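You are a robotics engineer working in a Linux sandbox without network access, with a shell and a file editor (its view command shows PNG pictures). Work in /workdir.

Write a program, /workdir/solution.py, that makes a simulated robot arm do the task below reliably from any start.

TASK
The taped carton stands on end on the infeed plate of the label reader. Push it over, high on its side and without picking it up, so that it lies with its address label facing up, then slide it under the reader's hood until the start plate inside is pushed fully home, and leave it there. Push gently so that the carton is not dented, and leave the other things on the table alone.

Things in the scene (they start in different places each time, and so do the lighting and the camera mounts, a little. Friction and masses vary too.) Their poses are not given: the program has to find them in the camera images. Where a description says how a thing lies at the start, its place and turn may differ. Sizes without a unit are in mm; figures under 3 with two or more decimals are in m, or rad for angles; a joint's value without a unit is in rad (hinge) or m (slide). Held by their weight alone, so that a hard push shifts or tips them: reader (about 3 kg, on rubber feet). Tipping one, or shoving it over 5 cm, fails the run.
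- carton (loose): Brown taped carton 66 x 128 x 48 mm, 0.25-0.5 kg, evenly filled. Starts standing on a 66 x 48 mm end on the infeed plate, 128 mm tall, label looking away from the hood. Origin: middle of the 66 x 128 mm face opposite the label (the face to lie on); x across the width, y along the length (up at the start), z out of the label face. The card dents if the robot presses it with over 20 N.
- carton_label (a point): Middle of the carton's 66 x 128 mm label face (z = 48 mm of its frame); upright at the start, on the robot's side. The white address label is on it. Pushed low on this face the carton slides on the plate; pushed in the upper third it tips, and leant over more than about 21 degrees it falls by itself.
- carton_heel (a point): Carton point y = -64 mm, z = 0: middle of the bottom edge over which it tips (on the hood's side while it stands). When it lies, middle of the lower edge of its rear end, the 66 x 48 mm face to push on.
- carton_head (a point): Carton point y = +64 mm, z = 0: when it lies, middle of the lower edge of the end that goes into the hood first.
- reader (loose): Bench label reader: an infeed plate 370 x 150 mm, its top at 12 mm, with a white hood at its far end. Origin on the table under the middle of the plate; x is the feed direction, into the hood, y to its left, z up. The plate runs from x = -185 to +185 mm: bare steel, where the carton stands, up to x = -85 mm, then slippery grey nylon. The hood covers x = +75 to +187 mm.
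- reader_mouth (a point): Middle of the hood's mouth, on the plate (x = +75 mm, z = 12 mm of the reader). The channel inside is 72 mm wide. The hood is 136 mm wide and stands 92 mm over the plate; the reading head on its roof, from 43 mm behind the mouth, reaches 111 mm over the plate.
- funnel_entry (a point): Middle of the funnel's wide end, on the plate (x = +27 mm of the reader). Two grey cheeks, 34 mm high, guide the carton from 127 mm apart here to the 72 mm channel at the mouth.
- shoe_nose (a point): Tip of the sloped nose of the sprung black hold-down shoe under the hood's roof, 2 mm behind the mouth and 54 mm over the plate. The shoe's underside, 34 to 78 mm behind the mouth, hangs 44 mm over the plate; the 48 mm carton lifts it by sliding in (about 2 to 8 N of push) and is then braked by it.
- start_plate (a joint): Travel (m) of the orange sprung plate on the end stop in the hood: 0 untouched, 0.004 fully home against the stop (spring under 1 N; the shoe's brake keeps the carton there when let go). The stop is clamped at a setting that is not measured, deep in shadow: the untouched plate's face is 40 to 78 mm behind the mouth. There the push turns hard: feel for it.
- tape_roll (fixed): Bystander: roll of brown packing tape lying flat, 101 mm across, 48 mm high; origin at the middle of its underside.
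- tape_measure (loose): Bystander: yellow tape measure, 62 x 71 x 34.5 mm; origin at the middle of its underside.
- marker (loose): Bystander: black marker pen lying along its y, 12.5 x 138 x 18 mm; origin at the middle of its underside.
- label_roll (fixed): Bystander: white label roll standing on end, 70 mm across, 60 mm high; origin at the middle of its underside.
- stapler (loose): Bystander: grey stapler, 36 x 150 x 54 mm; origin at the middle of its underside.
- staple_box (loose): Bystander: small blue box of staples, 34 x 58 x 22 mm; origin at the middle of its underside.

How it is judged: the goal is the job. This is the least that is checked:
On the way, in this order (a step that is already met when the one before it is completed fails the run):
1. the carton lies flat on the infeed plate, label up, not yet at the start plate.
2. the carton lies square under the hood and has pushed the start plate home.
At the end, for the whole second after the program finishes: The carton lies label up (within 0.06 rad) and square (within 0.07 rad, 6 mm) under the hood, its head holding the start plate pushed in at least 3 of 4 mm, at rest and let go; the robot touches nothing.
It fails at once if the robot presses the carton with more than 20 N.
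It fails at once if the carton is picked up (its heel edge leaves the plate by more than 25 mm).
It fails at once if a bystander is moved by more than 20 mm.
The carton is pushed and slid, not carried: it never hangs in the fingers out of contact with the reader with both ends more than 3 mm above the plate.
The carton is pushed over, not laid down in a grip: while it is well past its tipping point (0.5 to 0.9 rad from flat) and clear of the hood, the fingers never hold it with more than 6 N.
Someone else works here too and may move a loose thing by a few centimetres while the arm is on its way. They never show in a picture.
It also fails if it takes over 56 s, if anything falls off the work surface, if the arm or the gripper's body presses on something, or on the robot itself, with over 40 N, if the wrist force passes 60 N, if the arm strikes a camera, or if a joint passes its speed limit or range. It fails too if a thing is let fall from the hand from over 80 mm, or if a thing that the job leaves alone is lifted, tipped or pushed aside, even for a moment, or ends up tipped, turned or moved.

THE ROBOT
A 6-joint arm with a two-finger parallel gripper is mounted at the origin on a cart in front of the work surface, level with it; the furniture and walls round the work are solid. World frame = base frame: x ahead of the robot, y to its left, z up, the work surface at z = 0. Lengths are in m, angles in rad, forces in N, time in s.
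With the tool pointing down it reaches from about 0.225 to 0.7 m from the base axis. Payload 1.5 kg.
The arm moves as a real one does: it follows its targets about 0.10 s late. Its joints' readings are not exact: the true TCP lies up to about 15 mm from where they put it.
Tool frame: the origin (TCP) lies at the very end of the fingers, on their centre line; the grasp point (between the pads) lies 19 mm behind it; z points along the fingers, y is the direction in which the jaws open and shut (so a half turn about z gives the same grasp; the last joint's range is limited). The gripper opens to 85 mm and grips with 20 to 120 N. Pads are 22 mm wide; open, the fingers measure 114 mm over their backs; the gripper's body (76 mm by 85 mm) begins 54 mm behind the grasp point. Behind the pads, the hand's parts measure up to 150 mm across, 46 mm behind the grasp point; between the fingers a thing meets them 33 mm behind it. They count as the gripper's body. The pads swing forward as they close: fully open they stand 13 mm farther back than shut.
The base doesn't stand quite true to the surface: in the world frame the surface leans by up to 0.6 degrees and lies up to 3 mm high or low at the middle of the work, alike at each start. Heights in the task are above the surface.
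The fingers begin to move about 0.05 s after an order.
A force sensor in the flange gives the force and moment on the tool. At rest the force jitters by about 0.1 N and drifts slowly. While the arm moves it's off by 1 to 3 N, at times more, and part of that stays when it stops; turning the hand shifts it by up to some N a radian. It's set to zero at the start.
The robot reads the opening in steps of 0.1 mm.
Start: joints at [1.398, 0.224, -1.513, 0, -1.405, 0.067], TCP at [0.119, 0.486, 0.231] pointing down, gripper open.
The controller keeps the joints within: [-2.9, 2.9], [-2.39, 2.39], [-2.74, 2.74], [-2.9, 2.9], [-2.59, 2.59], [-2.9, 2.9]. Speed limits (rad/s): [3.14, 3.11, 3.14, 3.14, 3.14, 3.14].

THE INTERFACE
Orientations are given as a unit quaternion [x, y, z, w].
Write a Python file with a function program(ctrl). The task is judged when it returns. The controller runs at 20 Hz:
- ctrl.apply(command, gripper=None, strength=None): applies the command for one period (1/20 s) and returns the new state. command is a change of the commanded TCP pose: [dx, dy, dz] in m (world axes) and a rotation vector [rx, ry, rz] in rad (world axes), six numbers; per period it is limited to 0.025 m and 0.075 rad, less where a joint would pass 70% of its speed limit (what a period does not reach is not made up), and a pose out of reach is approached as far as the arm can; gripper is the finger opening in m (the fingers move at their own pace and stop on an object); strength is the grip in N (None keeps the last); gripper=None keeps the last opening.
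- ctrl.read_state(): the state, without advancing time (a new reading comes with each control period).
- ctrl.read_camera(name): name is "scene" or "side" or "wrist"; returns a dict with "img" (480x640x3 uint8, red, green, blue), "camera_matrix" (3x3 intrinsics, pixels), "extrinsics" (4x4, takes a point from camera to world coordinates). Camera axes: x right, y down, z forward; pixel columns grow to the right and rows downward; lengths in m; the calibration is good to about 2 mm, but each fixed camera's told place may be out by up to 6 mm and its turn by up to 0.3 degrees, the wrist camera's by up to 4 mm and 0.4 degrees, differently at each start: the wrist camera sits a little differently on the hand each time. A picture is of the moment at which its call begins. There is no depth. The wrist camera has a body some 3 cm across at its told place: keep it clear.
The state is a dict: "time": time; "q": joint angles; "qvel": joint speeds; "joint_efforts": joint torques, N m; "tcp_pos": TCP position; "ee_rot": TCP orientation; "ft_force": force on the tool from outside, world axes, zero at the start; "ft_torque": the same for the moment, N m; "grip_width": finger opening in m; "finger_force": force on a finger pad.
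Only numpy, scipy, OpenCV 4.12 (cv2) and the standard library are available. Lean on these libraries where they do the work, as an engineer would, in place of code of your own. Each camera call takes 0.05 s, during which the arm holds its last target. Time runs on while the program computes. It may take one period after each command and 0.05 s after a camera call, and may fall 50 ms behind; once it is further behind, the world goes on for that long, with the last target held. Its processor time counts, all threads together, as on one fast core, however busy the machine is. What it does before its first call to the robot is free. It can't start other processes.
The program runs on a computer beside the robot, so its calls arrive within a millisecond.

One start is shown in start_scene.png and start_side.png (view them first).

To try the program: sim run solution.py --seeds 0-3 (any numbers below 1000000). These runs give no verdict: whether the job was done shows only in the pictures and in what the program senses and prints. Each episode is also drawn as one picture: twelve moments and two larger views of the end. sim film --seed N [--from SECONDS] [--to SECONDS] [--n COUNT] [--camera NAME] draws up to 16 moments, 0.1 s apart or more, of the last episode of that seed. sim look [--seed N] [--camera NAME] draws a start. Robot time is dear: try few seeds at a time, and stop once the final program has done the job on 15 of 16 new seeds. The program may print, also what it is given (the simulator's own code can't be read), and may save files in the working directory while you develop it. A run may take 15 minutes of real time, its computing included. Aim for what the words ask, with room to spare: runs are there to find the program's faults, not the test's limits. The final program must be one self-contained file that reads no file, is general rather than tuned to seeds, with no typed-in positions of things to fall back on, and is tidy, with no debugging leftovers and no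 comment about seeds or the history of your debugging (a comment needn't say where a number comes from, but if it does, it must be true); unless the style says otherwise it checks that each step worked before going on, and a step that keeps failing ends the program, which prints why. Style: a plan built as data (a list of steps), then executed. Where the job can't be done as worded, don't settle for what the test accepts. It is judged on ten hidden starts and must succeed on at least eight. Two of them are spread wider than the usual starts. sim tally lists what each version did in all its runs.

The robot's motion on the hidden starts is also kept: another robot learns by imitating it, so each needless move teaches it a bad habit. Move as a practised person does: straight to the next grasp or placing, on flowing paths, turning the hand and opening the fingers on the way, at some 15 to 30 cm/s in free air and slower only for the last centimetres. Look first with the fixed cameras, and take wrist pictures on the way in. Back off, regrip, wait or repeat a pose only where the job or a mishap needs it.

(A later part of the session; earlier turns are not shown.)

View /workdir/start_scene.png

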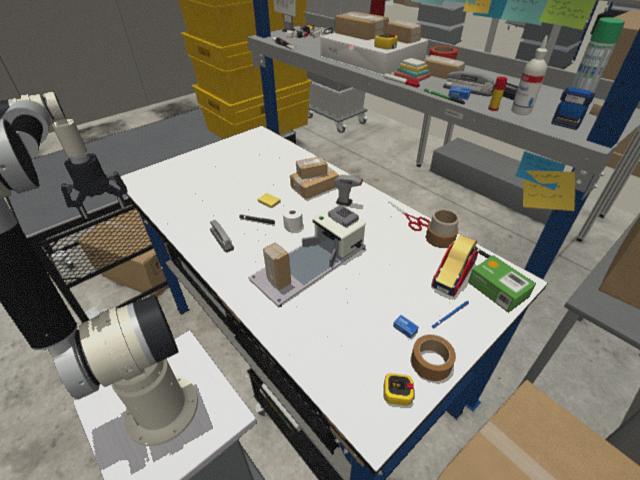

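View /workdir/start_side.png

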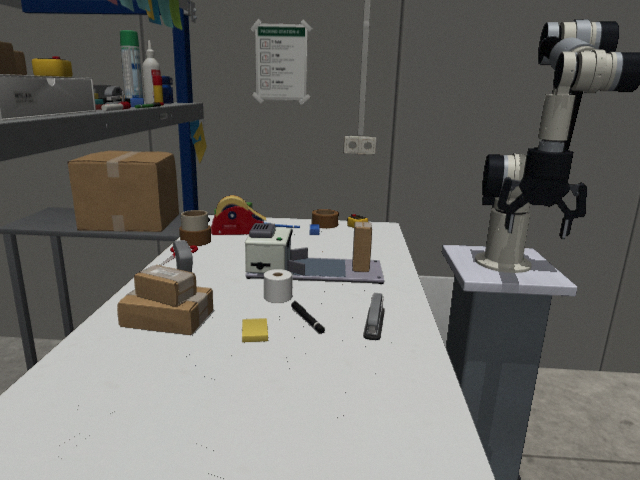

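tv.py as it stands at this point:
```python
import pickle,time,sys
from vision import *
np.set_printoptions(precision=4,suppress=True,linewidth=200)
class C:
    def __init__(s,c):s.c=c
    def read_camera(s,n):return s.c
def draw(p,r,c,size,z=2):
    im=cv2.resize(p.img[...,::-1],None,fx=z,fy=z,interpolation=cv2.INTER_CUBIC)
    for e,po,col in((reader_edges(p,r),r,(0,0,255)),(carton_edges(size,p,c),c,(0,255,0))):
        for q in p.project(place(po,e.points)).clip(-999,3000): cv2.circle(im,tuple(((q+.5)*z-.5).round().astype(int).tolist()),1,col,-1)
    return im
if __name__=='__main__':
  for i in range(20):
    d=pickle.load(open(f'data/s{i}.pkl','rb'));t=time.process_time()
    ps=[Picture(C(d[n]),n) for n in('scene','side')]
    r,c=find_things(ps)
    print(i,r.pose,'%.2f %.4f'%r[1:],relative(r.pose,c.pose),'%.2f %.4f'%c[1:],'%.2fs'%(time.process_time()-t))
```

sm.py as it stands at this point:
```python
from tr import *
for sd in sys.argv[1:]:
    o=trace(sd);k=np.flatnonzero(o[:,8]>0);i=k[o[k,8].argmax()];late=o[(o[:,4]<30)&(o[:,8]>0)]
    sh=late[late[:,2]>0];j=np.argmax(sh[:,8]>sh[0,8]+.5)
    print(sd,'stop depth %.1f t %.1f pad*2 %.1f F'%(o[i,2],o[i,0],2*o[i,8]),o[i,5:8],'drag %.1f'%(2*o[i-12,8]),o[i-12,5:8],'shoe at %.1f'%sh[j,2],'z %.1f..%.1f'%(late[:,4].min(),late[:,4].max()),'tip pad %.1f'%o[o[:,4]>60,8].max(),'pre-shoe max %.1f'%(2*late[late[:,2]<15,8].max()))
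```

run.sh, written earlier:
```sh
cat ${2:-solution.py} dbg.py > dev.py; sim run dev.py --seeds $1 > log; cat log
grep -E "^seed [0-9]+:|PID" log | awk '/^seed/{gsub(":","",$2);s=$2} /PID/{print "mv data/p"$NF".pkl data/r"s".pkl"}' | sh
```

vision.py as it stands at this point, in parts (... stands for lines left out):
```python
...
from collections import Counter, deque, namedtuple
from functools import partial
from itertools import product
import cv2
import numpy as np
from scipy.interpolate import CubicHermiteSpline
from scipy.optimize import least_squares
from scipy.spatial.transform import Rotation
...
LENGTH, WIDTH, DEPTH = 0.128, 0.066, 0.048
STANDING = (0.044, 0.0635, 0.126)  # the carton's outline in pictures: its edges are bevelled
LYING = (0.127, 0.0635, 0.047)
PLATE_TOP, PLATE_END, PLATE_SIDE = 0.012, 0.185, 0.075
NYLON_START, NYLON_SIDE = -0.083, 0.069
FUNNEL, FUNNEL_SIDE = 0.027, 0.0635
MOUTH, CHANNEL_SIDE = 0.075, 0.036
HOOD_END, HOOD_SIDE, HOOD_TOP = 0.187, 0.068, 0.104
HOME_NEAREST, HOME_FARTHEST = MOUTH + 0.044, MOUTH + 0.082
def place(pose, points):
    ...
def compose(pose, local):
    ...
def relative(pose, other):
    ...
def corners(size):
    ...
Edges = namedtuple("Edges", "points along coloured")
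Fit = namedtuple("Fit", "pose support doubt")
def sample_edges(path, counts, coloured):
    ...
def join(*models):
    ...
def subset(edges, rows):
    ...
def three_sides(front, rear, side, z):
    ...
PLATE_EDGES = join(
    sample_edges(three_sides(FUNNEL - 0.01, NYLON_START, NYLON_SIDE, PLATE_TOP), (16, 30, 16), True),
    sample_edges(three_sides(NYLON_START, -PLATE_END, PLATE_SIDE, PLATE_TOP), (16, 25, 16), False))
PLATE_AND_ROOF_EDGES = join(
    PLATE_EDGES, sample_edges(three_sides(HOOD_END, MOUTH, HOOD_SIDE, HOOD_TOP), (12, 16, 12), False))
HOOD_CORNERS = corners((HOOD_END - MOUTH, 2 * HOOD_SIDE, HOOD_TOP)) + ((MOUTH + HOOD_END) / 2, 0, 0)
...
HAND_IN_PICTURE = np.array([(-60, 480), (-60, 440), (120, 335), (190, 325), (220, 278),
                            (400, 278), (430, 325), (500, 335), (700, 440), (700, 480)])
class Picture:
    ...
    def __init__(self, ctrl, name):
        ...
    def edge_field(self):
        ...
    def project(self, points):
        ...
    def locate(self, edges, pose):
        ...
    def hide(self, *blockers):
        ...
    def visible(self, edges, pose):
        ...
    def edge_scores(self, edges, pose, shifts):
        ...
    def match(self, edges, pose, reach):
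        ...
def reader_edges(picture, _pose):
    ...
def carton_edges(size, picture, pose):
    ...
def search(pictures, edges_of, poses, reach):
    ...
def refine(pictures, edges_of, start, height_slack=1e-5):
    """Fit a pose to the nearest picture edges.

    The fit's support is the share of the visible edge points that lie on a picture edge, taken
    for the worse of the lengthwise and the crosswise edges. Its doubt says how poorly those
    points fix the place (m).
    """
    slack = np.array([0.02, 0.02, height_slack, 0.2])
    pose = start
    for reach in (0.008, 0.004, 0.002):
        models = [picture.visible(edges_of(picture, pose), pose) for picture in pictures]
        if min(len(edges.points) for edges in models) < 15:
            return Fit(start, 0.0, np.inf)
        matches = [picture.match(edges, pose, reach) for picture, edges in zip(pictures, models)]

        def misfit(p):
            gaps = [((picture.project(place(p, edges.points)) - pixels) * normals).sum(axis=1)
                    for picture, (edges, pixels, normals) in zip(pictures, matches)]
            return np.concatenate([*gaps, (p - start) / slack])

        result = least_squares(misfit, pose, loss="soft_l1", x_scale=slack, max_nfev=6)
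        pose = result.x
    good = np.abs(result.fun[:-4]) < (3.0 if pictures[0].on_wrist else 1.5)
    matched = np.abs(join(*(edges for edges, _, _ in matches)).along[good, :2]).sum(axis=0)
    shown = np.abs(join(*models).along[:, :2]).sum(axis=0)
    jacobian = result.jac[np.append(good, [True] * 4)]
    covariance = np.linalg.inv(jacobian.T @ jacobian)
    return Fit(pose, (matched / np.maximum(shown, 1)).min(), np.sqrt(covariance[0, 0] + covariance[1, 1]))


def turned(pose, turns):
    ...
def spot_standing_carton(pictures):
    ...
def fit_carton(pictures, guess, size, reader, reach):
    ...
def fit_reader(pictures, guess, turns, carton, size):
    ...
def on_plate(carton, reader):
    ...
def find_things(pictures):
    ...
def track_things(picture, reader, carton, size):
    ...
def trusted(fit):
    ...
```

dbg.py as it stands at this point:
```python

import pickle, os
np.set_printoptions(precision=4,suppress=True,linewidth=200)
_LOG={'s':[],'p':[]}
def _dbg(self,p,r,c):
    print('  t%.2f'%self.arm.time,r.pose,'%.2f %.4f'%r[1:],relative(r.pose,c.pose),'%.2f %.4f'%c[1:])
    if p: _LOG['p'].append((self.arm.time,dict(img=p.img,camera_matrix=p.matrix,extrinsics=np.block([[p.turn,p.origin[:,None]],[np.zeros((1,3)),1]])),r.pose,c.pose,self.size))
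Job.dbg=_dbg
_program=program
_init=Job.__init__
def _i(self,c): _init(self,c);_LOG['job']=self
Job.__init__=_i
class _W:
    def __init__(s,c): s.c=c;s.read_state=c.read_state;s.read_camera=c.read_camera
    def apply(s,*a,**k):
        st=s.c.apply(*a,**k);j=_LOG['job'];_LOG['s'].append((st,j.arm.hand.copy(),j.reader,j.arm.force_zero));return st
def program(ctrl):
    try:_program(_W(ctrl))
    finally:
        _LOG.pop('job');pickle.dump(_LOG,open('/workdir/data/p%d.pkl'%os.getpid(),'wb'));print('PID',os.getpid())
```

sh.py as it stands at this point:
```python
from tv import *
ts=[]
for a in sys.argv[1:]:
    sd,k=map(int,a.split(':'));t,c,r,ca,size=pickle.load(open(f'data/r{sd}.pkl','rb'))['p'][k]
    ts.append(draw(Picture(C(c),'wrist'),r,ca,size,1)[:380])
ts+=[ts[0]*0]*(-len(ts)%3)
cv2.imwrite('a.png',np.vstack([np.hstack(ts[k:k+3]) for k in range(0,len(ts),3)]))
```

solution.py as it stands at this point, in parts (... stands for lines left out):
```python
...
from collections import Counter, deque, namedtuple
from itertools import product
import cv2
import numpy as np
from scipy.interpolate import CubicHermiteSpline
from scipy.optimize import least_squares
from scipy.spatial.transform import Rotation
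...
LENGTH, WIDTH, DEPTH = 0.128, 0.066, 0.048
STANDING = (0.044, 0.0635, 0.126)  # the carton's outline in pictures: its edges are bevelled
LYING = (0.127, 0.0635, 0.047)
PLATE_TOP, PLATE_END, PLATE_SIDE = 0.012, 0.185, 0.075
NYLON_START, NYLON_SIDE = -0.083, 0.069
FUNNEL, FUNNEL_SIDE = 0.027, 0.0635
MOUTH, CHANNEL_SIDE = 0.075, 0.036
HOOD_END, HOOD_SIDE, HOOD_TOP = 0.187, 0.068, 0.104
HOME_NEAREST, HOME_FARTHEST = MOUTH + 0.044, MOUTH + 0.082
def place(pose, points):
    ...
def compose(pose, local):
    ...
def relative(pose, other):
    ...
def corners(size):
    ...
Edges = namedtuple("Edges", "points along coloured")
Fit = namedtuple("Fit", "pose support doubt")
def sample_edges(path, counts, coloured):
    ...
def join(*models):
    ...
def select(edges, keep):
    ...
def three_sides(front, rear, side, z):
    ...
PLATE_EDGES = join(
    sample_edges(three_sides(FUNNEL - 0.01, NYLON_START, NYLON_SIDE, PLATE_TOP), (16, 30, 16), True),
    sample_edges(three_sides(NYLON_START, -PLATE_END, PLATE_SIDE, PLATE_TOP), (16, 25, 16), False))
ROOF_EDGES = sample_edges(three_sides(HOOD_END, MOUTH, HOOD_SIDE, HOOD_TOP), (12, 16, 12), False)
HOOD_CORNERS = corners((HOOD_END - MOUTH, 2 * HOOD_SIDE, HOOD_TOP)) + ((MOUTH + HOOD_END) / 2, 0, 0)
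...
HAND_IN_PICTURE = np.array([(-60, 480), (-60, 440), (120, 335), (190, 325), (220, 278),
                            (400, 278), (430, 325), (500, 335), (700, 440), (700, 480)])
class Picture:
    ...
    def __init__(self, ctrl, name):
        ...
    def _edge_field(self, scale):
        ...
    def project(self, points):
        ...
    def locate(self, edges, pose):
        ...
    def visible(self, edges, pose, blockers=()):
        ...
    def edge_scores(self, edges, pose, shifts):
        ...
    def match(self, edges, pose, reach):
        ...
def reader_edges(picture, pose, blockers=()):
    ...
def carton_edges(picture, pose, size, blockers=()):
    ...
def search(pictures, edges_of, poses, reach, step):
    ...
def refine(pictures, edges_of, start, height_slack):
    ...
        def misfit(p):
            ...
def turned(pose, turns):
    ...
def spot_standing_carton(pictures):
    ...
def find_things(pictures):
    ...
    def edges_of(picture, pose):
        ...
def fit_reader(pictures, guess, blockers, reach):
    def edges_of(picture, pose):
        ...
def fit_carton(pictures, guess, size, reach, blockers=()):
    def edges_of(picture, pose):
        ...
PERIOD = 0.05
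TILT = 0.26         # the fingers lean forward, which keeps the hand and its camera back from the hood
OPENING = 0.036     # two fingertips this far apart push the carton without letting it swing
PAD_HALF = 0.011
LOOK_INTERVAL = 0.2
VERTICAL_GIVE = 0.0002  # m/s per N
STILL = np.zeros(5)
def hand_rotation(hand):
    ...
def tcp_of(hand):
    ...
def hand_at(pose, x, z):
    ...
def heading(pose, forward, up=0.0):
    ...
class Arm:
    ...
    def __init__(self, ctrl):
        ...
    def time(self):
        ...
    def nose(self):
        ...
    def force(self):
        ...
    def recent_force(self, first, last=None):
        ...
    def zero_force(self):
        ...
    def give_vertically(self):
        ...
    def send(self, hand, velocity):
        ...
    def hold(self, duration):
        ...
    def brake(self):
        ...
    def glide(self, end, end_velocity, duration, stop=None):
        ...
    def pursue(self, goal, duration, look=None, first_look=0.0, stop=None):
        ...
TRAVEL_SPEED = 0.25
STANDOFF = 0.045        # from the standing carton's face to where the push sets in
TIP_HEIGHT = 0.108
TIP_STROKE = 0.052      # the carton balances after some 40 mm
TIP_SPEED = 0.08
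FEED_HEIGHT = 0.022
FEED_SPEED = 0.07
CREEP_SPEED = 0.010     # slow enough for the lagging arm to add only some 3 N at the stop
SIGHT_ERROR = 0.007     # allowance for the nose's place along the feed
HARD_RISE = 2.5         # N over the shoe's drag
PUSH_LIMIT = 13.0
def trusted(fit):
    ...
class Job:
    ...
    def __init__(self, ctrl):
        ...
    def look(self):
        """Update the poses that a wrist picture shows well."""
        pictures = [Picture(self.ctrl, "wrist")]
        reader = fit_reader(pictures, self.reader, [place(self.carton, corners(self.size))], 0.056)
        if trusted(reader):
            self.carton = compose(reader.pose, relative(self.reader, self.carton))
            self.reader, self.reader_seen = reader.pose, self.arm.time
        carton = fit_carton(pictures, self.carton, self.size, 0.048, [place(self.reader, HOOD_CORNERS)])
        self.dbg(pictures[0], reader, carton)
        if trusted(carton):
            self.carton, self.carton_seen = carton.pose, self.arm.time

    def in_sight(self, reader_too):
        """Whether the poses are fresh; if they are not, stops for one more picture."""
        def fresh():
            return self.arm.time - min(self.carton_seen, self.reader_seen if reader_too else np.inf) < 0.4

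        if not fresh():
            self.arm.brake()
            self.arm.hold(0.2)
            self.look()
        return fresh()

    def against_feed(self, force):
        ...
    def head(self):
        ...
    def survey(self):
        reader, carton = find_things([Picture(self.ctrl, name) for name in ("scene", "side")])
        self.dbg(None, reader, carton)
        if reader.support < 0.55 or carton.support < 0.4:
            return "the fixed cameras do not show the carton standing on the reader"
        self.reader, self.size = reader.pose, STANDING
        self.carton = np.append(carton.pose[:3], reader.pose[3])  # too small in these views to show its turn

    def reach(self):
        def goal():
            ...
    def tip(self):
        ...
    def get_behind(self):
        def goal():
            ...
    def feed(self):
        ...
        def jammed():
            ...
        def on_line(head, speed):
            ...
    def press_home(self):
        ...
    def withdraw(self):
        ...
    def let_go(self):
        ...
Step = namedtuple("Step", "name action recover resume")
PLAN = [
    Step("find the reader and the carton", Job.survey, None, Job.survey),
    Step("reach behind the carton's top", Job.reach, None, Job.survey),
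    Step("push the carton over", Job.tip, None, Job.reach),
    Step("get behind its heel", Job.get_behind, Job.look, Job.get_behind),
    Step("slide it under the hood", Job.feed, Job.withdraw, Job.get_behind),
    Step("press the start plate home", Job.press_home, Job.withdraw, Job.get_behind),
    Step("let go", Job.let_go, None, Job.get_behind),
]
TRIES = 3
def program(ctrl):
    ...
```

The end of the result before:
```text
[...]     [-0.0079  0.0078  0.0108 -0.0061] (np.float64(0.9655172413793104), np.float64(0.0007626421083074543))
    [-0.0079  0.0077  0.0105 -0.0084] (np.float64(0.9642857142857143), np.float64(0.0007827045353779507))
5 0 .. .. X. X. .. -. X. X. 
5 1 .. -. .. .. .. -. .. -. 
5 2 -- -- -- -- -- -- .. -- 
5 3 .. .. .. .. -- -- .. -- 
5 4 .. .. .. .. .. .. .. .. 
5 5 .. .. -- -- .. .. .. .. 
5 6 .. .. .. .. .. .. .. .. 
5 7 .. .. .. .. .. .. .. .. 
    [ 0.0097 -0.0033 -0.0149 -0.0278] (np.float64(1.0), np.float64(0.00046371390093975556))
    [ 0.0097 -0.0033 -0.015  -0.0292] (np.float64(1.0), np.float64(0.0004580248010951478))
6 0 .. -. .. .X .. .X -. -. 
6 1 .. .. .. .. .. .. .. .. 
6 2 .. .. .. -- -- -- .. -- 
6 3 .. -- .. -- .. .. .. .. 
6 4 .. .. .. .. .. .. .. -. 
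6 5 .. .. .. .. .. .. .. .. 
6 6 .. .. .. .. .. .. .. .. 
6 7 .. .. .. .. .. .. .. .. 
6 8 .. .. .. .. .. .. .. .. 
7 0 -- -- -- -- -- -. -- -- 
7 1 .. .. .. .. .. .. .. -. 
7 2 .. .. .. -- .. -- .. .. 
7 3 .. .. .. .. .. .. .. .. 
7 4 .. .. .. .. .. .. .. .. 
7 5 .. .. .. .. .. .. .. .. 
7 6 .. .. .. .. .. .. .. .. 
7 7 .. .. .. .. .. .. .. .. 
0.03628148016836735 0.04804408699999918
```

```bash
cd /workdir; python3 - <<'E'
s=open('vision.py').read()
s=s.replace("< (3.0 if pictures[0].on_wrist else 1.5)","< 3.0")
open('vision.py','w').write(s)
s=open('motion.py').read()
a=s.index("        if trusted(reader):");b=s.index("    def in_sight")
s=s[:a]+'''        if trusted(carton):
            self.carton, self.carton_seen = carton.pose, self.arm.time
            if trusted(reader):
                self.reader, self.reader_seen = reader.pose, self.arm.time

'''+s[b:]
s=s.replace("reader.support < 0.55 or carton.support < 0.4","reader.support < 0.5 or carton.support < 0.3")
open('motion.py','w').write(s)
s=open('dbg.py').read()
s=s.replace("    try:_program(_W(ctrl))","    _LOG['a']=ctrl.read_camera('scene')\n    try:_program(_W(ctrl));_LOG['b']=ctrl.read_camera('scene')")
open('dbg.py','w').write(s)
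E
cat vision.py motion.py > solution.py; python3 tv.py | awk '{print}' | grep -oE "\] [01]\.[0-9]+" | tr '\n' ' '; sh run.sh 8-19 | grep -v drawn; python3 sm.py $(seq 8 19)
cat > df.py <<'E'
import pickle,cv2,sys,numpy as np
ts=[]
for sd in sys.argv[1:]:
    L=pickle.load(open(f'data/r{sd}.pkl','rb'));a,b=[cv2.cvtColor(L[k]['img'],cv2.COLOR_RGB2GRAY) for k in'ab']
    t=np.dstack([a,a,b])[120:440,140:560].copy();cv2.putText(t,sd,(5,20),0,.7,(0,255,0),2);ts.append(t)
ts+=[ts[0]*0]*(-len(ts)%4)
cv2.imwrite('a.png',np.vstack([np.hstack(ts[k:k+4]) for k in range(0,len(ts),4)]))
E
python3 df.py $(seq 8 19)
```

View /workdir/a.png

```text
] 0.99 ] 0.93 ] 0.99 ] 0.94 ] 0.97 ] 1.00 ] 0.98 ] 1.00 ] 0.99 ] 0.83 ] 0.98 ] 1.00 ] 0.99 ] 0.97 ] 0.97 ] 1.00 ] 0.97 ] 0.84 ] 0.99 ] 1.00 ] 0.98 ] 1.00 ] 0.84 ] 0.79 ] 0.97 ] 1.00 ] 0.99 ] 0.79 ] 0.95 ] 0.97 ] 0.96 ] 1.00 ] 0.97 ] 1.00 ] 0.97 ] 1.00 ] 0.99 ] 0.76 ] 0.88 ] 0.69 seed 8: ran (12.64 s, 0.19 s of it while the program computed)
  peaks (forces smoothed over 0.04 s; joint_speed as a share of its limit): {'wrist_N': 10.69, 'joint_speed': 0.31}
  printed:
      t0.05 [0.5891 0.0769 0.0047 0.1578] 0.97 0.0007 [-0.1294 -0.0009  0.012  -0.1347] 0.87 0.0010
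      t2.14 [0.5957 0.0897 0.0108 0.1423] 0.86 0.0006 [-0.1273 -0.0053  0.012  -0.001 ] 1.00 0.0005
      t2.39 [0.5967 0.0884 0.0113 0.1456] 0.97 0.0005 [-0.1275 -0.0032  0.012  -0.0702] 0.90 0.0004
      t2.64 [0.5951 0.0863 0.0124 0.139 ] 1.00 0.0005 [-0.1267 -0.0011  0.012  -0.065 ] 0.94 0.0003
      t2.89 [0.5981 0.0868 0.01   0.1445] 1.00 0.0004 [-0.1317 -0.0008  0.012  -0.0188] 0.73 0.0002
      t3.14 [0.5883 0.086  0.0062 0.1408] 0.32 0.0005 [-0.1219 -0.0017  0.0158 -0.0193] 0.84 0.0002
      t5.24 [0.5962 0.0872 0.0073 0.1502] 1.00 0.0002 [-0.0371 -0.0035  0.012  -0.0294] 1.00 0.0002
      t5.49 [0.5963 0.0874 0.0073 0.1503] 1.00 0.0002 [-0.0362 -0.0035  0.012  -0.0301] 1.00 0.0002
      t5.74 [0.5963 0.0875 0.0073 0.1504] 1.00 0.0002 [-0.0363 -0.0036  0.012  -0.0304] 1.00 0.0002
      t5.99 [0.5961 0.0876 0.0074 0.1503] 1.00 0.0002 [-0.0371 -0.0036  0.012  -0.0315] 0.93 0.0002
      t11.24 [0.6242 0.0908 0.0071 0.1453] 0.00 0.0200 [ 0.0371 -0.0006  0.0123 -0.0039] 1.00 0.0004
    The carton lies under the hood with the start plate home.
    PID 1586
seed 9: ran (16.08 s, 0.18 s of it while the program computed)
  peaks (forces smoothed over 0.04 s; joint_speed as a share of its limit): {'wrist_N': 27.55, 'joint_speed': 0.3}
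  printed:
      t0.05 [ 0.6172  0.0679 -0.0078  0.1399] 0.98 0.0006 [-0.1335  0.005   0.012  -0.0717] 1.00 0.0008
      t2.18 [0.6162 0.0549 0.0162 0.0985] 1.00 0.0010 [-0.116  -0.0025  0.012   0.4513] 0.17 0.0010
      t2.43 [0.6187 0.0545 0.0125 0.1101] 0.96 0.0008 [-0.1289  0.0014  0.012   0.1358] 1.00 0.0004
      t2.68 [0.6191 0.0538 0.0111 0.121 ] 0.96 0.0006 [-0.1297  0.0041  0.012   0.0482] 0.93 0.0003
      t2.93 [0.6195 0.0551 0.0096 0.1398] 1.00 0.0004 [-0.1326  0.0048  0.012   0.0973] 0.77 0.0002
      t3.18 [0.6191 0.0565 0.0097 0.1524] 0.97 0.0003 [-0.1329  0.0053  0.012   0.0766] 0.94 0.0001
      t5.28 [0.619  0.0555 0.0081 0.1467] 1.00 0.0002 [-0.0395  0.0127  0.012   0.0811] 1.00 0.0002
      t5.53 [0.619  0.0556 0.008  0.1467] 1.00 0.0002 [-0.0387  0.0129  0.012   0.0823] 1.00 0.0002
      t5.78 [0.6189 0.0557 0.0082 0.1469] 1.00 0.0002 [-0.0388  0.0129  0.012   0.0818] 1.00 0.0003
      t6.03 [0.6186 0.0557 0.0083 0.1474] 1.00 0.0002 [-0.0396  0.0127  0.012   0.0802] 0.93 0.0002
    Could not slide it under the hood: the carton jammed on its way into the hood.
      t8.48 [0.6185 0.0555 0.0083 0.1477] 1.00 0.0002 [0.0187 0.002  0.012  0.0026] 1.00 0.0003
      t8.73 [0.6183 0.0555 0.0081 0.1481] 1.00 0.0002 [0.0188 0.002  0.012  0.0015] 1.00 0.0003
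      t8.98 [0.6183 0.0555 0.008  0.1478] 1.00 0.0002 [0.0186 0.002  0.012  0.0025] 1.00 0.0003
      t9.23 [0.6182 0.0555 0.0083 0.1476] 1.00 0.0002 [0.0172 0.002  0.012  0.004 ] 0.96 0.0003
      t14.68 [0.6374 0.0579 0.008  0.1465] 0.00 0.0200 [ 0.0555  0.0009  0.0123 -0.0024] 1.00 0.0005
    The carton lies under the hood with the start plate home.
    PID 1585
seed 10: ran (15.07 s, 0.17 s of it while the program computed)
  peaks (forces smoothed over 0.04 s; joint_speed as a share of its limit): {'wrist_N': 13.91, 'joint_speed': 0.26}
  printed:
      t0.05 [ 0.6111  0.0236 -0.0047 -0.1681] 0.97 0.0007 [-0.132  -0.0039  0.012   0.0473] 1.00 0.0010
      t2.12 [ 0.6103  0.0298  0.0047 -0.172 ] 1.00 0.0010 [-0.1259 -0.0135  0.0026  0.0479] 1.00 0.0004
      t2.38 [ 0.6126  0.026   0.0007 -0.1686] 1.00 0.0006 [-0.1316 -0.0082  0.012   0.0418] 1.00 0.0004
      t2.62 [ 0.6128  0.026   0.0067 -0.1734] 1.00 0.0006 [-0.1331 -0.0088  0.012   0.0676] 1.00 0.0003
      t2.88 [ 0.6135  0.0251  0.0063 -0.1697] 1.00 0.0004 [-0.1338 -0.0086  0.012   0.0618] 1.00 0.0002
      t3.12 [ 0.6141  0.0252  0.0052 -0.1637] 1.00 0.0003 [-0.1356 -0.0087  0.012   0.0635] 0.97 0.0001
      t5.17 [ 0.6144  0.024   0.0048 -0.1628] 1.00 0.0002 [-0.0449 -0.0017  0.012   0.0656] 1.00 0.0002
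      t5.42 [ 0.6143  0.024   0.0048 -0.1635] 1.00 0.0002 [-0.0443 -0.0017  0.012   0.0665] 1.00 0.0002
      t5.67 [ 0.6142  0.024   0.0048 -0.1639] 1.00 0.0002 [-0.0443 -0.0017  0.012   0.0668] 1.00 0.0002
      t5.92 [ 0.614   0.0239  0.005  -0.1644] 1.00 0.0002 [-0.0449 -0.0018  0.012   0.0663] 0.93 0.0002
      t13.68 [ 0.6442  0.0098  0.0093 -0.2923] 0.00 0.0200 [0.054  0.0163 0.0077 0.1278] 1.00 0.0005
    The carton lies under the hood with the start plate home.
    PID 1589
seed 11: ran (14.68 s, 0.33 s of it while the program computed)
  peaks (forces smoothed over 0.04 s; joint_speed as a share of its limit): {'wrist_N': 11.97, 'joint_speed': 0.28}
  printed:
      t0.05 [ 0.5364  0.1161  0.0016 -0.244 ] 0.82 0.0007 [-0.1316  0.0109  0.012  -0.4245] 0.79 0.0012
      t1.57 [ 0.5445  0.1264  0.0014 -0.1657] 0.56 0.0048 [-0.134   0.006   0.0122 -0.1744] 1.00 0.0005
      t1.82 [ 0.5462  0.1168 -0.0031 -0.2329] 0.96 0.0008 [-0.1355  0.0071  0.012  -0.1279] 1.00 0.0005
      t2.08 [ 0.5448  0.1232  0.0031 -0.2089] 0.74 0.0008 [-0.136   0.0078  0.012  -0.1359] 1.00 0.0003
      t2.33 [ 0.5449  0.1204  0.0102 -0.2358] 0.83 0.0005 [-0.1391  0.009   0.012  -0.0475] 0.40 0.0003
      t2.58 [ 0.5448  0.1261  0.0039 -0.1804] 0.64 0.0005 [-0.1386  0.0124  0.0112 -0.13  ] 0.97 0.0001
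      t2.83 [ 0.5648  0.1208  0.0024 -0.2322] 0.05 0.0022 [-0.1604  0.0065  0.0127 -0.0696] 0.97 0.0001
      t3.33 [ 0.5549  0.1221  0.0021 -0.2314] 0.17 0.0005 [-0.1506  0.0069  0.013  -0.0729] 0.94 0.0002
    Could not reach behind the carton's top: the wrist camera does not show the carton standing on the plate.
      t3.33 [ 0.5368  0.1162  0.0013 -0.2455] 0.86 0.0007 [-0.1325  0.0096  0.012  -0.4267] 0.81 0.0012
      t3.68 [ 0.5552  0.1221  0.0021 -0.2311] 0.20 0.0005 [-0.1504  0.0069  0.0112 -0.0743] 0.84 0.0002
      t3.93 [ 0.5669  0.1191  0.0026 -0.2322] 0.15 0.0005 [-0.1628  0.0069  0.0107 -0.0745] 0.93 0.0002
      t4.18 [ 0.546   0.1243  0.0026 -0.2334] 1.00 0.0003 [-0.1414  0.0068  0.012  -0.0736] 1.00 0.0001
      t6.33 [ 0.5469  0.1235  0.0017 -0.2311] 1.00 0.0002 [-0.0506  0.0011  0.012  -0.0721] 1.00 0.0003
      t6.58 [ 0.5472  0.1233  0.0012 -0.2311] 1.00 0.0002 [-0.05    0.0011  0.012  -0.0733] 1.00 0.0003
      t6.83 [ 0.5474  0.1238  0.0016 -0.2298] 1.00 0.0002 [-0.0499  0.001   0.012  -0.0756] 1.00 0.0003
      t7.08 [ 0.5474  0.1232  0.0021 -0.2312] 1.00 0.0002 [-0.0506  0.0011  0.012  -0.0753] 0.96 0.0003
      t13.28 [ 0.563   0.1177  0.0033 -0.2313] 0.00 0.0200 [ 0.0539  0.0022  0.0108 -0.005 ] 0.94 0.0005
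    The carton lies under the hood with the start plate home.
    PID 1587
seed 12: ran (6.92 s, 0.47 s of it while the program computed)
  peaks (forces smoothed over 0.04 s; joint_speed as a share of its limit): {'wrist_N': 1.51, 'joint_speed': 0.36}
  printed:
      t0.05 [ 0.5202  0.1963 -0.0011 -0.1623] 0.97 0.0007 [-0.136  -0.0027  0.012  -0.0703] 1.00 0.0011
      t1.37 [ 0.5218  0.2101  0.0099 -0.1626] 0.90 0.0007 [-0.1362 -0.006   0.012  -0.0877] 1.00 0.0005
      t1.62 [ 0.5202  0.2092  0.009  -0.1577] 0.93 0.0006 [-0.1339 -0.0051  0.012  -0.1034] 1.00 0.0003
      t1.87 [0.4593 0.2332 0.0038 0.0059] 0.30 0.0005 [-0.0722 -0.0089  0.0172 -0.2308] 1.00 0.0003
      t2.12 [ 0.4704  0.2176  0.0219 -0.1633] 0.41 0.0005 [-0.0845 -0.0084 -0.0009 -0.0784] 0.95 0.0002
      t2.72 [ 0.5485  0.2024  0.0091 -0.1527] 0.13 0.0006 [-0.1639 -0.0051  0.012  -0.0788] 0.94 0.0001
    Could not reach behind the carton's top: the wrist camera does not show the carton standing on the plate.
      t2.72 [ 0.5203  0.1964 -0.0011 -0.1609] 0.97 0.0006 [-0.1362 -0.0025  0.012  -0.0735] 1.00 0.0011
      t3.07 [ 0.5471  0.1941 -0.0135 -0.2531] 0.46 0.0007 [-0.1599 -0.014   0.0244  0.0184] 0.50 0.0004
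      t3.32 [ 0.5521  0.2113 -0.027  -0.1639] 0.46 0.0008 [-0.1624 -0.0167  0.0379 -0.0742] 0.03 0.0010
      t3.57 [ 0.5479  0.2025  0.0072 -0.1606] 0.40 0.0006 [-0.1594 -0.0042  0.0037 -0.0683] 0.50 0.0003
      t4.12 [ 0.55    0.2058 -0.0216 -0.2438] 0.56 0.0008 [-0.1597 -0.0193  0.0325  0.0162] 0.40 0.0004
    Could not reach behind the carton's top: the wrist camera does not show the carton standing on the plate.
      t4.12 [ 0.5202  0.1962 -0.0011 -0.1618] 0.97 0.0006 [-0.1362 -0.0025  0.012  -0.0727] 1.00 0.0011
      t4.47 [ 0.5473  0.1978 -0.0172 -0.1456] 0.48 0.0007 [-0.1595  0.0046  0.0281 -0.0822] 0.47 0.0003
      t4.72 [ 0.5499  0.2025  0.0096 -0.1497] 0.17 0.0006 [-0.1618 -0.0065  0.0014 -0.0786] 0.50 0.0002
      t4.97 [ 0.5474  0.2023  0.0075 -0.1615] 0.46 0.0005 [-0.1589 -0.0057  0.0035 -0.067 ] 0.00 0.0007
      t5.52 [ 0.5499  0.2064 -0.0216 -0.2377] 0.58 0.0008 [-0.1596 -0.0189  0.0325  0.0112] 0.40 0.0004
    Could not reach behind the carton's top: the wrist camera does not show the carton standing on the plate.
    Giving up after 3 tries.
    PID 1617
seed 13: ran (12.97 s, 0.17 s of it while the program computed)
  peaks (forces smoothed over 0.04 s; joint_speed as a share of its limit): {'wrist_N': 14.53, 'joint_speed': 0.22}
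  printed:
      t0.05 [ 0.6192  0.0921  0.0014 -0.1171] 0.99 0.0007 [-0.1397  0.0132  0.012  -0.0136] 0.80 0.0010
      t1.92 [ 0.6279  0.0982  0.0016 -0.1181] 1.00 0.0046 [-0.1365  0.0048  0.0118 -0.1146] 1.00 0.0004
      t2.17 [ 0.6262  0.0959  0.0065 -0.114 ] 0.95 0.0008 [-0.139   0.0086  0.012  -0.1073] 1.00 0.0004
      t2.42 [ 0.6257  0.0966  0.0103 -0.113 ] 1.00 0.0005 [-0.1407  0.0087  0.012  -0.0424] 0.90 0.0004
      t2.67 [ 0.6259  0.0956  0.0106 -0.1145] 1.00 0.0004 [-0.1416  0.0081  0.012  -0.0997] 0.96 0.0002
      t2.92 [ 0.6263  0.0957  0.0104 -0.1105] 1.00 0.0003 [-0.1436  0.0084  0.012  -0.1048] 0.94 0.0001
      t5.02 [ 0.6269  0.0943  0.0091 -0.1119] 1.00 0.0002 [-0.0527  0.0002  0.012  -0.0994] 1.00 0.0002
      t5.27 [ 0.6269  0.0946  0.0092 -0.1122] 1.00 0.0002 [-0.052   0.0001  0.012  -0.098 ] 1.00 0.0002
      t5.52 [ 0.6267  0.0947  0.0092 -0.1124] 1.00 0.0002 [-0.0521  0.0001  0.012  -0.0996] 1.00 0.0002
      t5.77 [ 0.6266  0.0948  0.0091 -0.1124] 1.00 0.0002 [-0.0528  0.0001  0.012  -0.1007] 0.93 0.0002
      t11.57 [ 0.6427  0.0913  0.0088 -0.1106] 0.00 0.0200 [ 0.0512  0.0008  0.0124 -0.0028] 1.00 0.0004
    The carton lies under the hood with the start plate home.
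    PID 1625
seed 14: ran (15.19 s, 0.19 s of it while the program computed)
  peaks (forces smoothed over 0.04 s; joint_speed as a share of its limit): {'wrist_N': 13.04, 'joint_speed': 0.4}
  printed:
      t0.05 [ 0.5778 -0.0576 -0.0015  0.186 ] 0.97 0.0006 [-0.1341  0.0032  0.012  -0.1264] 1.00 0.0007
      t2.59 [ 0.5764 -0.0559  0.0158  0.1907] 0.97 0.0007 [-0.1314 -0.0058  0.012   0.066 ] 1.00 0.0005
      t2.84 [ 0.5778 -0.0625  0.0131  0.1827] 0.92 0.0006 [-0.1312 -0.003   0.012   0.0402] 1.00 0.0003
      t3.09 [ 0.5785 -0.0662  0.0102  0.1787] 1.00 0.0005 [-0.1317  0.0002  0.012   0.0127] 0.95 0.0002
      t3.34 [ 0.5783 -0.0666  0.0084  0.1852] 1.00 0.0003 [-0.1335  0.0009  0.012   0.0505] 0.97 0.0001
      t3.59 [ 0.5783 -0.0663  0.0076  0.19  ] 1.00 0.0003 [-0.1335  0.0011  0.012   0.0373] 1.00 0.0001
      t5.69 [ 0.5788 -0.0661  0.0069  0.1898] 1.00 0.0002 [-0.042   0.0041  0.012   0.0394] 1.00 0.0002
      t5.94 [ 0.5787 -0.0661  0.007   0.1905] 1.00 0.0002 [-0.0412  0.0041  0.012   0.038 ] 1.00 0.0003
      t6.19 [ 0.5786 -0.066   0.0071  0.1907] 1.00 0.0002 [-0.0412  0.0041  0.012   0.0386] 1.00 0.0003
      t6.44 [ 0.5785 -0.0661  0.0071  0.1903] 1.00 0.0002 [-0.042   0.004   0.012   0.0378] 0.83 0.0003
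      t13.79 [ 0.6374 -0.0549  0.0074  0.1887] 0.10 0.0005 [0.0244 0.0006 0.0117 0.004 ] 1.00 0.0005
    The carton lies under the hood with the start plate home.
    PID 1633
seed 15: ran (7.34 s, 0.49 s of it while the program computed)
  peaks (forces smoothed over 0.04 s; joint_speed as a share of its limit): {'wrist_N': 1.65, 'joint_speed': 0.2}
  printed:
      t0.05 [ 0.5894  0.1037 -0.0029 -0.2395] 0.96 0.0007 [-0.1305 -0.0067  0.012   0.0858] 1.00 0.0010
      t1.81 [ 0.5947  0.1135  0.0006 -0.2279] 0.75 0.0026 [-0.1247 -0.0181  0.0085 -0.0689] 1.00 0.0005
      t2.06 [ 0.5994  0.1146 -0.0103 -0.2248] 0.35 0.0010 [-0.1282 -0.0159  0.0194 -0.0972] 0.88 0.0004
      t2.31 [ 0.6261  0.0736 -0.0441 -0.2893] 0.40 0.0020 [-0.1653  0.0091  0.0532  0.0074] 1.00 0.0004
      t2.56 [ 0.6027  0.1143 -0.0092 -0.2352] 0.61 0.0006 [-0.1341 -0.0133  0.0183 -0.0286] 0.12 0.0003
      t3.16 [ 0.622   0.1005 -0.0197 -0.2264] 0.72 0.0005 [-0.1511 -0.0078  0.012  -0.0329] 0.50 0.0002
    Could not reach behind the carton's top: the wrist camera does not show the carton standing on the plate.
      t3.16 [ 0.5894  0.1035 -0.0029 -0.2421] 0.95 0.0007 [-0.1305 -0.0069  0.012   0.0893] 0.97 0.0010
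      t3.52 [ 0.6234  0.1064  0.0075 -0.226 ] 0.33 0.0004 [-0.1569 -0.0046  0.0016 -0.0224] 0.50 0.0001
      t3.77 [ 0.619   0.107   0.0075 -0.2262] 0.54 0.0004 [-0.1538 -0.0099  0.0017 -0.0238] 0.50 0.0002
      t4.02 [ 0.6398  0.1099 -0.0228 -0.2666] 0.36 0.0008 [-0.1716 -0.0189  0.0319  0.0173] 0.29 0.0002
      t4.57 [ 0.6295  0.1143 -0.0228 -0.2466] 0.57 0.0007 [-0.1602 -0.0163  0.0319  0.0008] 0.50 0.0001
    Could not reach behind the carton's top: the wrist camera does not show the carton standing on the plate.
      t4.57 [ 0.5891  0.1037 -0.0025 -0.2457] 0.95 0.0007 [-0.1301 -0.0075  0.012   0.0961] 1.00 0.0010
      t4.94 [ 0.6241  0.1101 -0.0041 -0.1717] 0.44 0.0010 [-0.1571 -0.0054  0.0137 -0.0747] 0.50 0.0001
      t5.19 [ 0.6339  0.1042  0.0084 -0.2271] 0.08 0.0010 [-0.1675 -0.0104  0.0012 -0.0309] 0.50 0.0001
      t5.44 [ 0.6434  0.1028  0.0081 -0.2227] 0.05 0.0008 [-0.1768 -0.0049  0.0015 -0.0273] 0.50 0.0002
      t5.94 [ 0.6292  0.1103 -0.0196 -0.2818] 0.50 0.0012 [-0.1603 -0.0183  0.0291  0.0285] 0.50 0.0001
    Could not reach behind the carton's top: the wrist camera does not show the carton standing on the plate.
    Giving up after 3 tries.
    PID 1641
seed 16: ran (12.97 s, 0.17 s of it while the program computed)
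  peaks (forces smoothed over 0.04 s; joint_speed as a share of its limit): {'wrist_N': 11.54, 'joint_speed': 0.35}
  printed:
      t0.05 [ 0.5947 -0.0536  0.0029 -0.0867] 0.96 0.0007 [-0.1323 -0.0096  0.012   0.1016] 1.00 0.0008
      t2.42 [ 0.5934 -0.0465  0.0143 -0.071 ] 0.89 0.0009 [-0.1293 -0.013   0.012   0.0965] 1.00 0.0005
      t2.67 [ 0.5945 -0.05    0.0128 -0.0732] 0.83 0.0006 [-0.1296 -0.0114  0.012   0.0725] 1.00 0.0004
      t2.92 [ 0.5951 -0.0531  0.0129 -0.0792] 1.00 0.0006 [-0.1307 -0.0091  0.012   0.0309] 1.00 0.0003
      t3.17 [ 0.5957 -0.0543  0.0113 -0.0788] 1.00 0.0005 [-0.1335 -0.0088  0.012   0.0867] 0.87 0.0002
      t3.42 [ 0.5965 -0.053   0.0093 -0.0674] 1.00 0.0004 [-0.1336 -0.0088  0.012   0.0651] 1.00 0.0001
      t5.52 [ 0.5972 -0.0534  0.0084 -0.0677] 1.00 0.0002 [-0.0423 -0.0029  0.012   0.0663] 1.00 0.0002
      t5.77 [ 0.5971 -0.0532  0.0085 -0.0673] 1.00 0.0002 [-0.0415 -0.0028  0.012   0.0656] 1.00 0.0002
      t6.02 [ 0.5971 -0.0531  0.0086 -0.0666] 1.00 0.0002 [-0.0417 -0.0029  0.012   0.0649] 1.00 0.0003
      t6.27 [ 0.597  -0.053   0.0087 -0.067 ] 1.00 0.0002 [-0.0424 -0.003   0.012   0.064 ] 0.93 0.0002
      t11.57 [ 0.6129 -0.0546  0.0081 -0.0711] 0.00 0.0200 [0.0469 0.002  0.0126 0.0014] 1.00 0.0004
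    The carton lies under the hood with the start plate home.
    PID 1649
seed 17: ran (12.35 s, 0.15 s of it while the program computed)
  peaks (forces smoothed over 0.04 s; joint_speed as a share of its limit): {'wrist_N': 11.41, 'joint_speed': 0.28}
  printed:
      t0.05 [ 0.599   0.0332  0.005  -0.0504] 0.97 0.0007 [-0.1384  0.0018  0.012   0.0942] 1.00 0.0008
      t2.10 [ 0.6076  0.0389 -0.0028 -0.0662] 0.89 0.0011 [-0.1345 -0.0046  0.0198  0.0048] 1.00 0.0004
      t2.35 [ 0.605   0.0394  0.0101 -0.0644] 0.95 0.0008 [-0.134  -0.004   0.012   0.0038] 1.00 0.0003
      t2.60 [ 0.6084  0.0376  0.012  -0.067 ] 0.93 0.0006 [-0.1382 -0.0033  0.012   0.011 ] 1.00 0.0003
      t2.85 [ 0.6093  0.0354  0.0116 -0.0748] 1.00 0.0004 [-0.1394 -0.003   0.012   0.0302] 1.00 0.0002
      t5.05 [ 0.6102  0.0362  0.0099 -0.061 ] 1.00 0.0002 [-0.0448 -0.0006  0.012   0.0172] 1.00 0.0003
      t5.30 [ 0.6102  0.0363  0.01   -0.0607] 1.00 0.0002 [-0.0441 -0.0005  0.012   0.0171] 1.00 0.0003
      t5.55 [ 0.6102  0.0365  0.01   -0.0602] 1.00 0.0002 [-0.0443 -0.0006  0.012   0.0155] 1.00 0.0003
      t5.80 [ 0.61    0.0366  0.0101 -0.0605] 1.00 0.0002 [-0.045  -0.0008  0.012   0.0134] 0.93 0.0003
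      t10.95 [ 0.6219  0.035   0.0096 -0.0616] 0.00 0.0200 [ 0.0537  0.0001  0.0125 -0.0055] 1.00 0.0004
    The carton lies under the hood with the start plate home.
    PID 1657
seed 18: ran (14.47 s, 0.17 s of it while the program computed)
  peaks (forces smoothed over 0.04 s; joint_speed as a share of its limit): {'wrist_N': 13.07, 'joint_speed': 0.23}
  printed:
      t0.05 [ 0.6284  0.0752 -0.0043 -0.1772] 0.99 0.0007 [-0.1266 -0.0032  0.012   0.0765] 0.76 0.0009
      t2.02 [ 0.6289  0.0755  0.005  -0.1778] 1.00 0.0010 [-0.1212 -0.0103  0.0027 -0.0712] 1.00 0.0004
      t2.27 [ 0.6303  0.0767  0.0029 -0.1698] 0.95 0.0006 [-0.1269 -0.0077  0.012  -0.0731] 1.00 0.0004
      t2.52 [ 0.6293  0.0771  0.0095 -0.1734] 0.96 0.0006 [-0.1289 -0.0064  0.012  -0.0708] 1.00 0.0003
      t2.77 [ 0.6299  0.0784  0.0101 -0.1669] 1.00 0.0004 [-0.1299 -0.0061  0.012  -0.0542] 1.00 0.0002
      t3.02 [ 0.6301  0.0797  0.0093 -0.1596] 1.00 0.0003 [-0.1317 -0.0061  0.012  -0.0667] 0.97 0.0001
      t5.07 [ 0.6297  0.0793  0.0089 -0.1575] 1.00 0.0002 [-0.0402 -0.011   0.012  -0.0668] 1.00 0.0002
      t5.32 [ 0.6298  0.0792  0.0086 -0.1583] 1.00 0.0002 [-0.0394 -0.0111  0.012  -0.0656] 1.00 0.0002
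      t5.57 [ 0.6299  0.0793  0.0088 -0.158 ] 1.00 0.0002 [-0.0393 -0.0111  0.012  -0.0664] 1.00 0.0002
      t5.82 [ 0.6298  0.0791  0.009  -0.1581] 1.00 0.0002 [-0.0401 -0.0111  0.012  -0.0676] 0.93 0.0002
      t13.07 [ 0.6674  0.0713  0.0094 -0.1655] 0.00 0.0200 [0.0446 0.0013 0.0117 0.004 ] 1.00 0.0005
    The carton lies under the hood with the start plate home.
    PID 1665
seed 19: ran (15.58 s, 0.18 s of it while the program computed)
  peaks (forces smoothed over 0.04 s; joint_speed as a share of its limit): {'wrist_N': 12.31, 'joint_speed': 0.24}
  printed:
      t0.05 [ 0.6077  0.0178 -0.002  -0.2502] 0.85 0.0008 [-0.1315 -0.0013  0.012  -0.3353] 0.69 0.0011
      t2.08 [ 0.6162  0.017  -0.0019 -0.2336] 1.00 0.0047 [-0.1318 -0.0029  0.0119 -0.0107] 1.00 0.0005
      t2.33 [ 0.6173  0.0188  0.0014 -0.2301] 0.90 0.0009 [-0.1326 -0.0011  0.012  -0.0209] 1.00 0.0004
      t2.58 [ 0.6181  0.0189  0.0006 -0.2223] 0.96 0.0006 [-0.1343  0.0014  0.012  -0.0127] 1.00 0.0003
      t2.83 [ 0.6182  0.0205  0.008  -0.2229] 0.83 0.0005 [-0.1359  0.0016  0.012  -0.0059] 1.00 0.0002
      t3.08 [ 0.6185  0.0225  0.0084 -0.2145] 1.00 0.0003 [-0.1399  0.0018  0.012  -0.0017] 0.87 0.0001
      t3.33 [ 0.6406  0.0179  0.0085 -0.2122] 0.23 0.0006 [-0.1631  0.002   0.0119  0.0009] 0.91 0.0001
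      t5.38 [ 0.6179  0.0217  0.0064 -0.2155] 1.00 0.0002 [-0.0484  0.0034  0.012   0.0055] 1.00 0.0002
      t5.63 [ 0.6181  0.0216  0.0057 -0.2162] 1.00 0.0002 [-0.0478  0.0034  0.012   0.0052] 1.00 0.0002
      t5.88 [ 0.6182  0.0217  0.0058 -0.2164] 1.00 0.0002 [-0.0479  0.0033  0.012   0.0052] 1.00 0.0002
      t6.13 [ 0.6178  0.0213  0.006  -0.2178] 1.00 0.0002 [-0.0486  0.0034  0.012   0.0063] 0.93 0.0003
      t14.18 [ 0.6356  0.0167  0.0065 -0.2155] 0.00 0.0200 [ 0.0732  0.0001  0.0115 -0.0058] 0.92 0.0005
    The carton lies under the hood with the start plate home.
    PID 1673
12 run
8 stop depth 55.8 t 10.1 pad*2 9.6 F [9.41 0.03 5.57] drag 3.1 [ 3.24  0.36 -0.97] shoe at 23.4 z 22.3..23.2 tip pad 0.5 pre-shoe max 1.3
9 stop depth 2.6 t 7.4 pad*2 23.5 F [23.61 -1.17 18.  ] drag 1.0 [1.21 0.24 1.07] shoe at 2.6 z 21.5..23.4 tip pad 0.5 pre-shoe max 23.5
10 stop depth 79.1 t 12.6 pad*2 11.5 F [11.3  -0.33  8.09] drag 5.2 [ 5.21 -0.58  2.31] shoe at 24.2 z 22.5..23.9 tip pad 0.6 pre-shoe max 3.2
11 stop depth 63.0 t 12.2 pad*2 10.4 F [10.37 -0.51  5.82] drag 4.3 [ 4.66 -0.35 -0.36] shoe at 25.0 z 22.5..23.6 tip pad 0.7 pre-shoe max 3.0
Traceback (most recent call last):
  File "/workdir/sm.py", line 3, in <module>
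    o=trace(sd);k=np.flatnonzero(o[:,8]>0);i=k[o[k,8].argmax()];late=o[(o[:,4]<30)&(o[:,8]>0)]
                                               ~~~~~~~~~~~~~^^
ValueError: attempt to get argmax of an empty sequence
```

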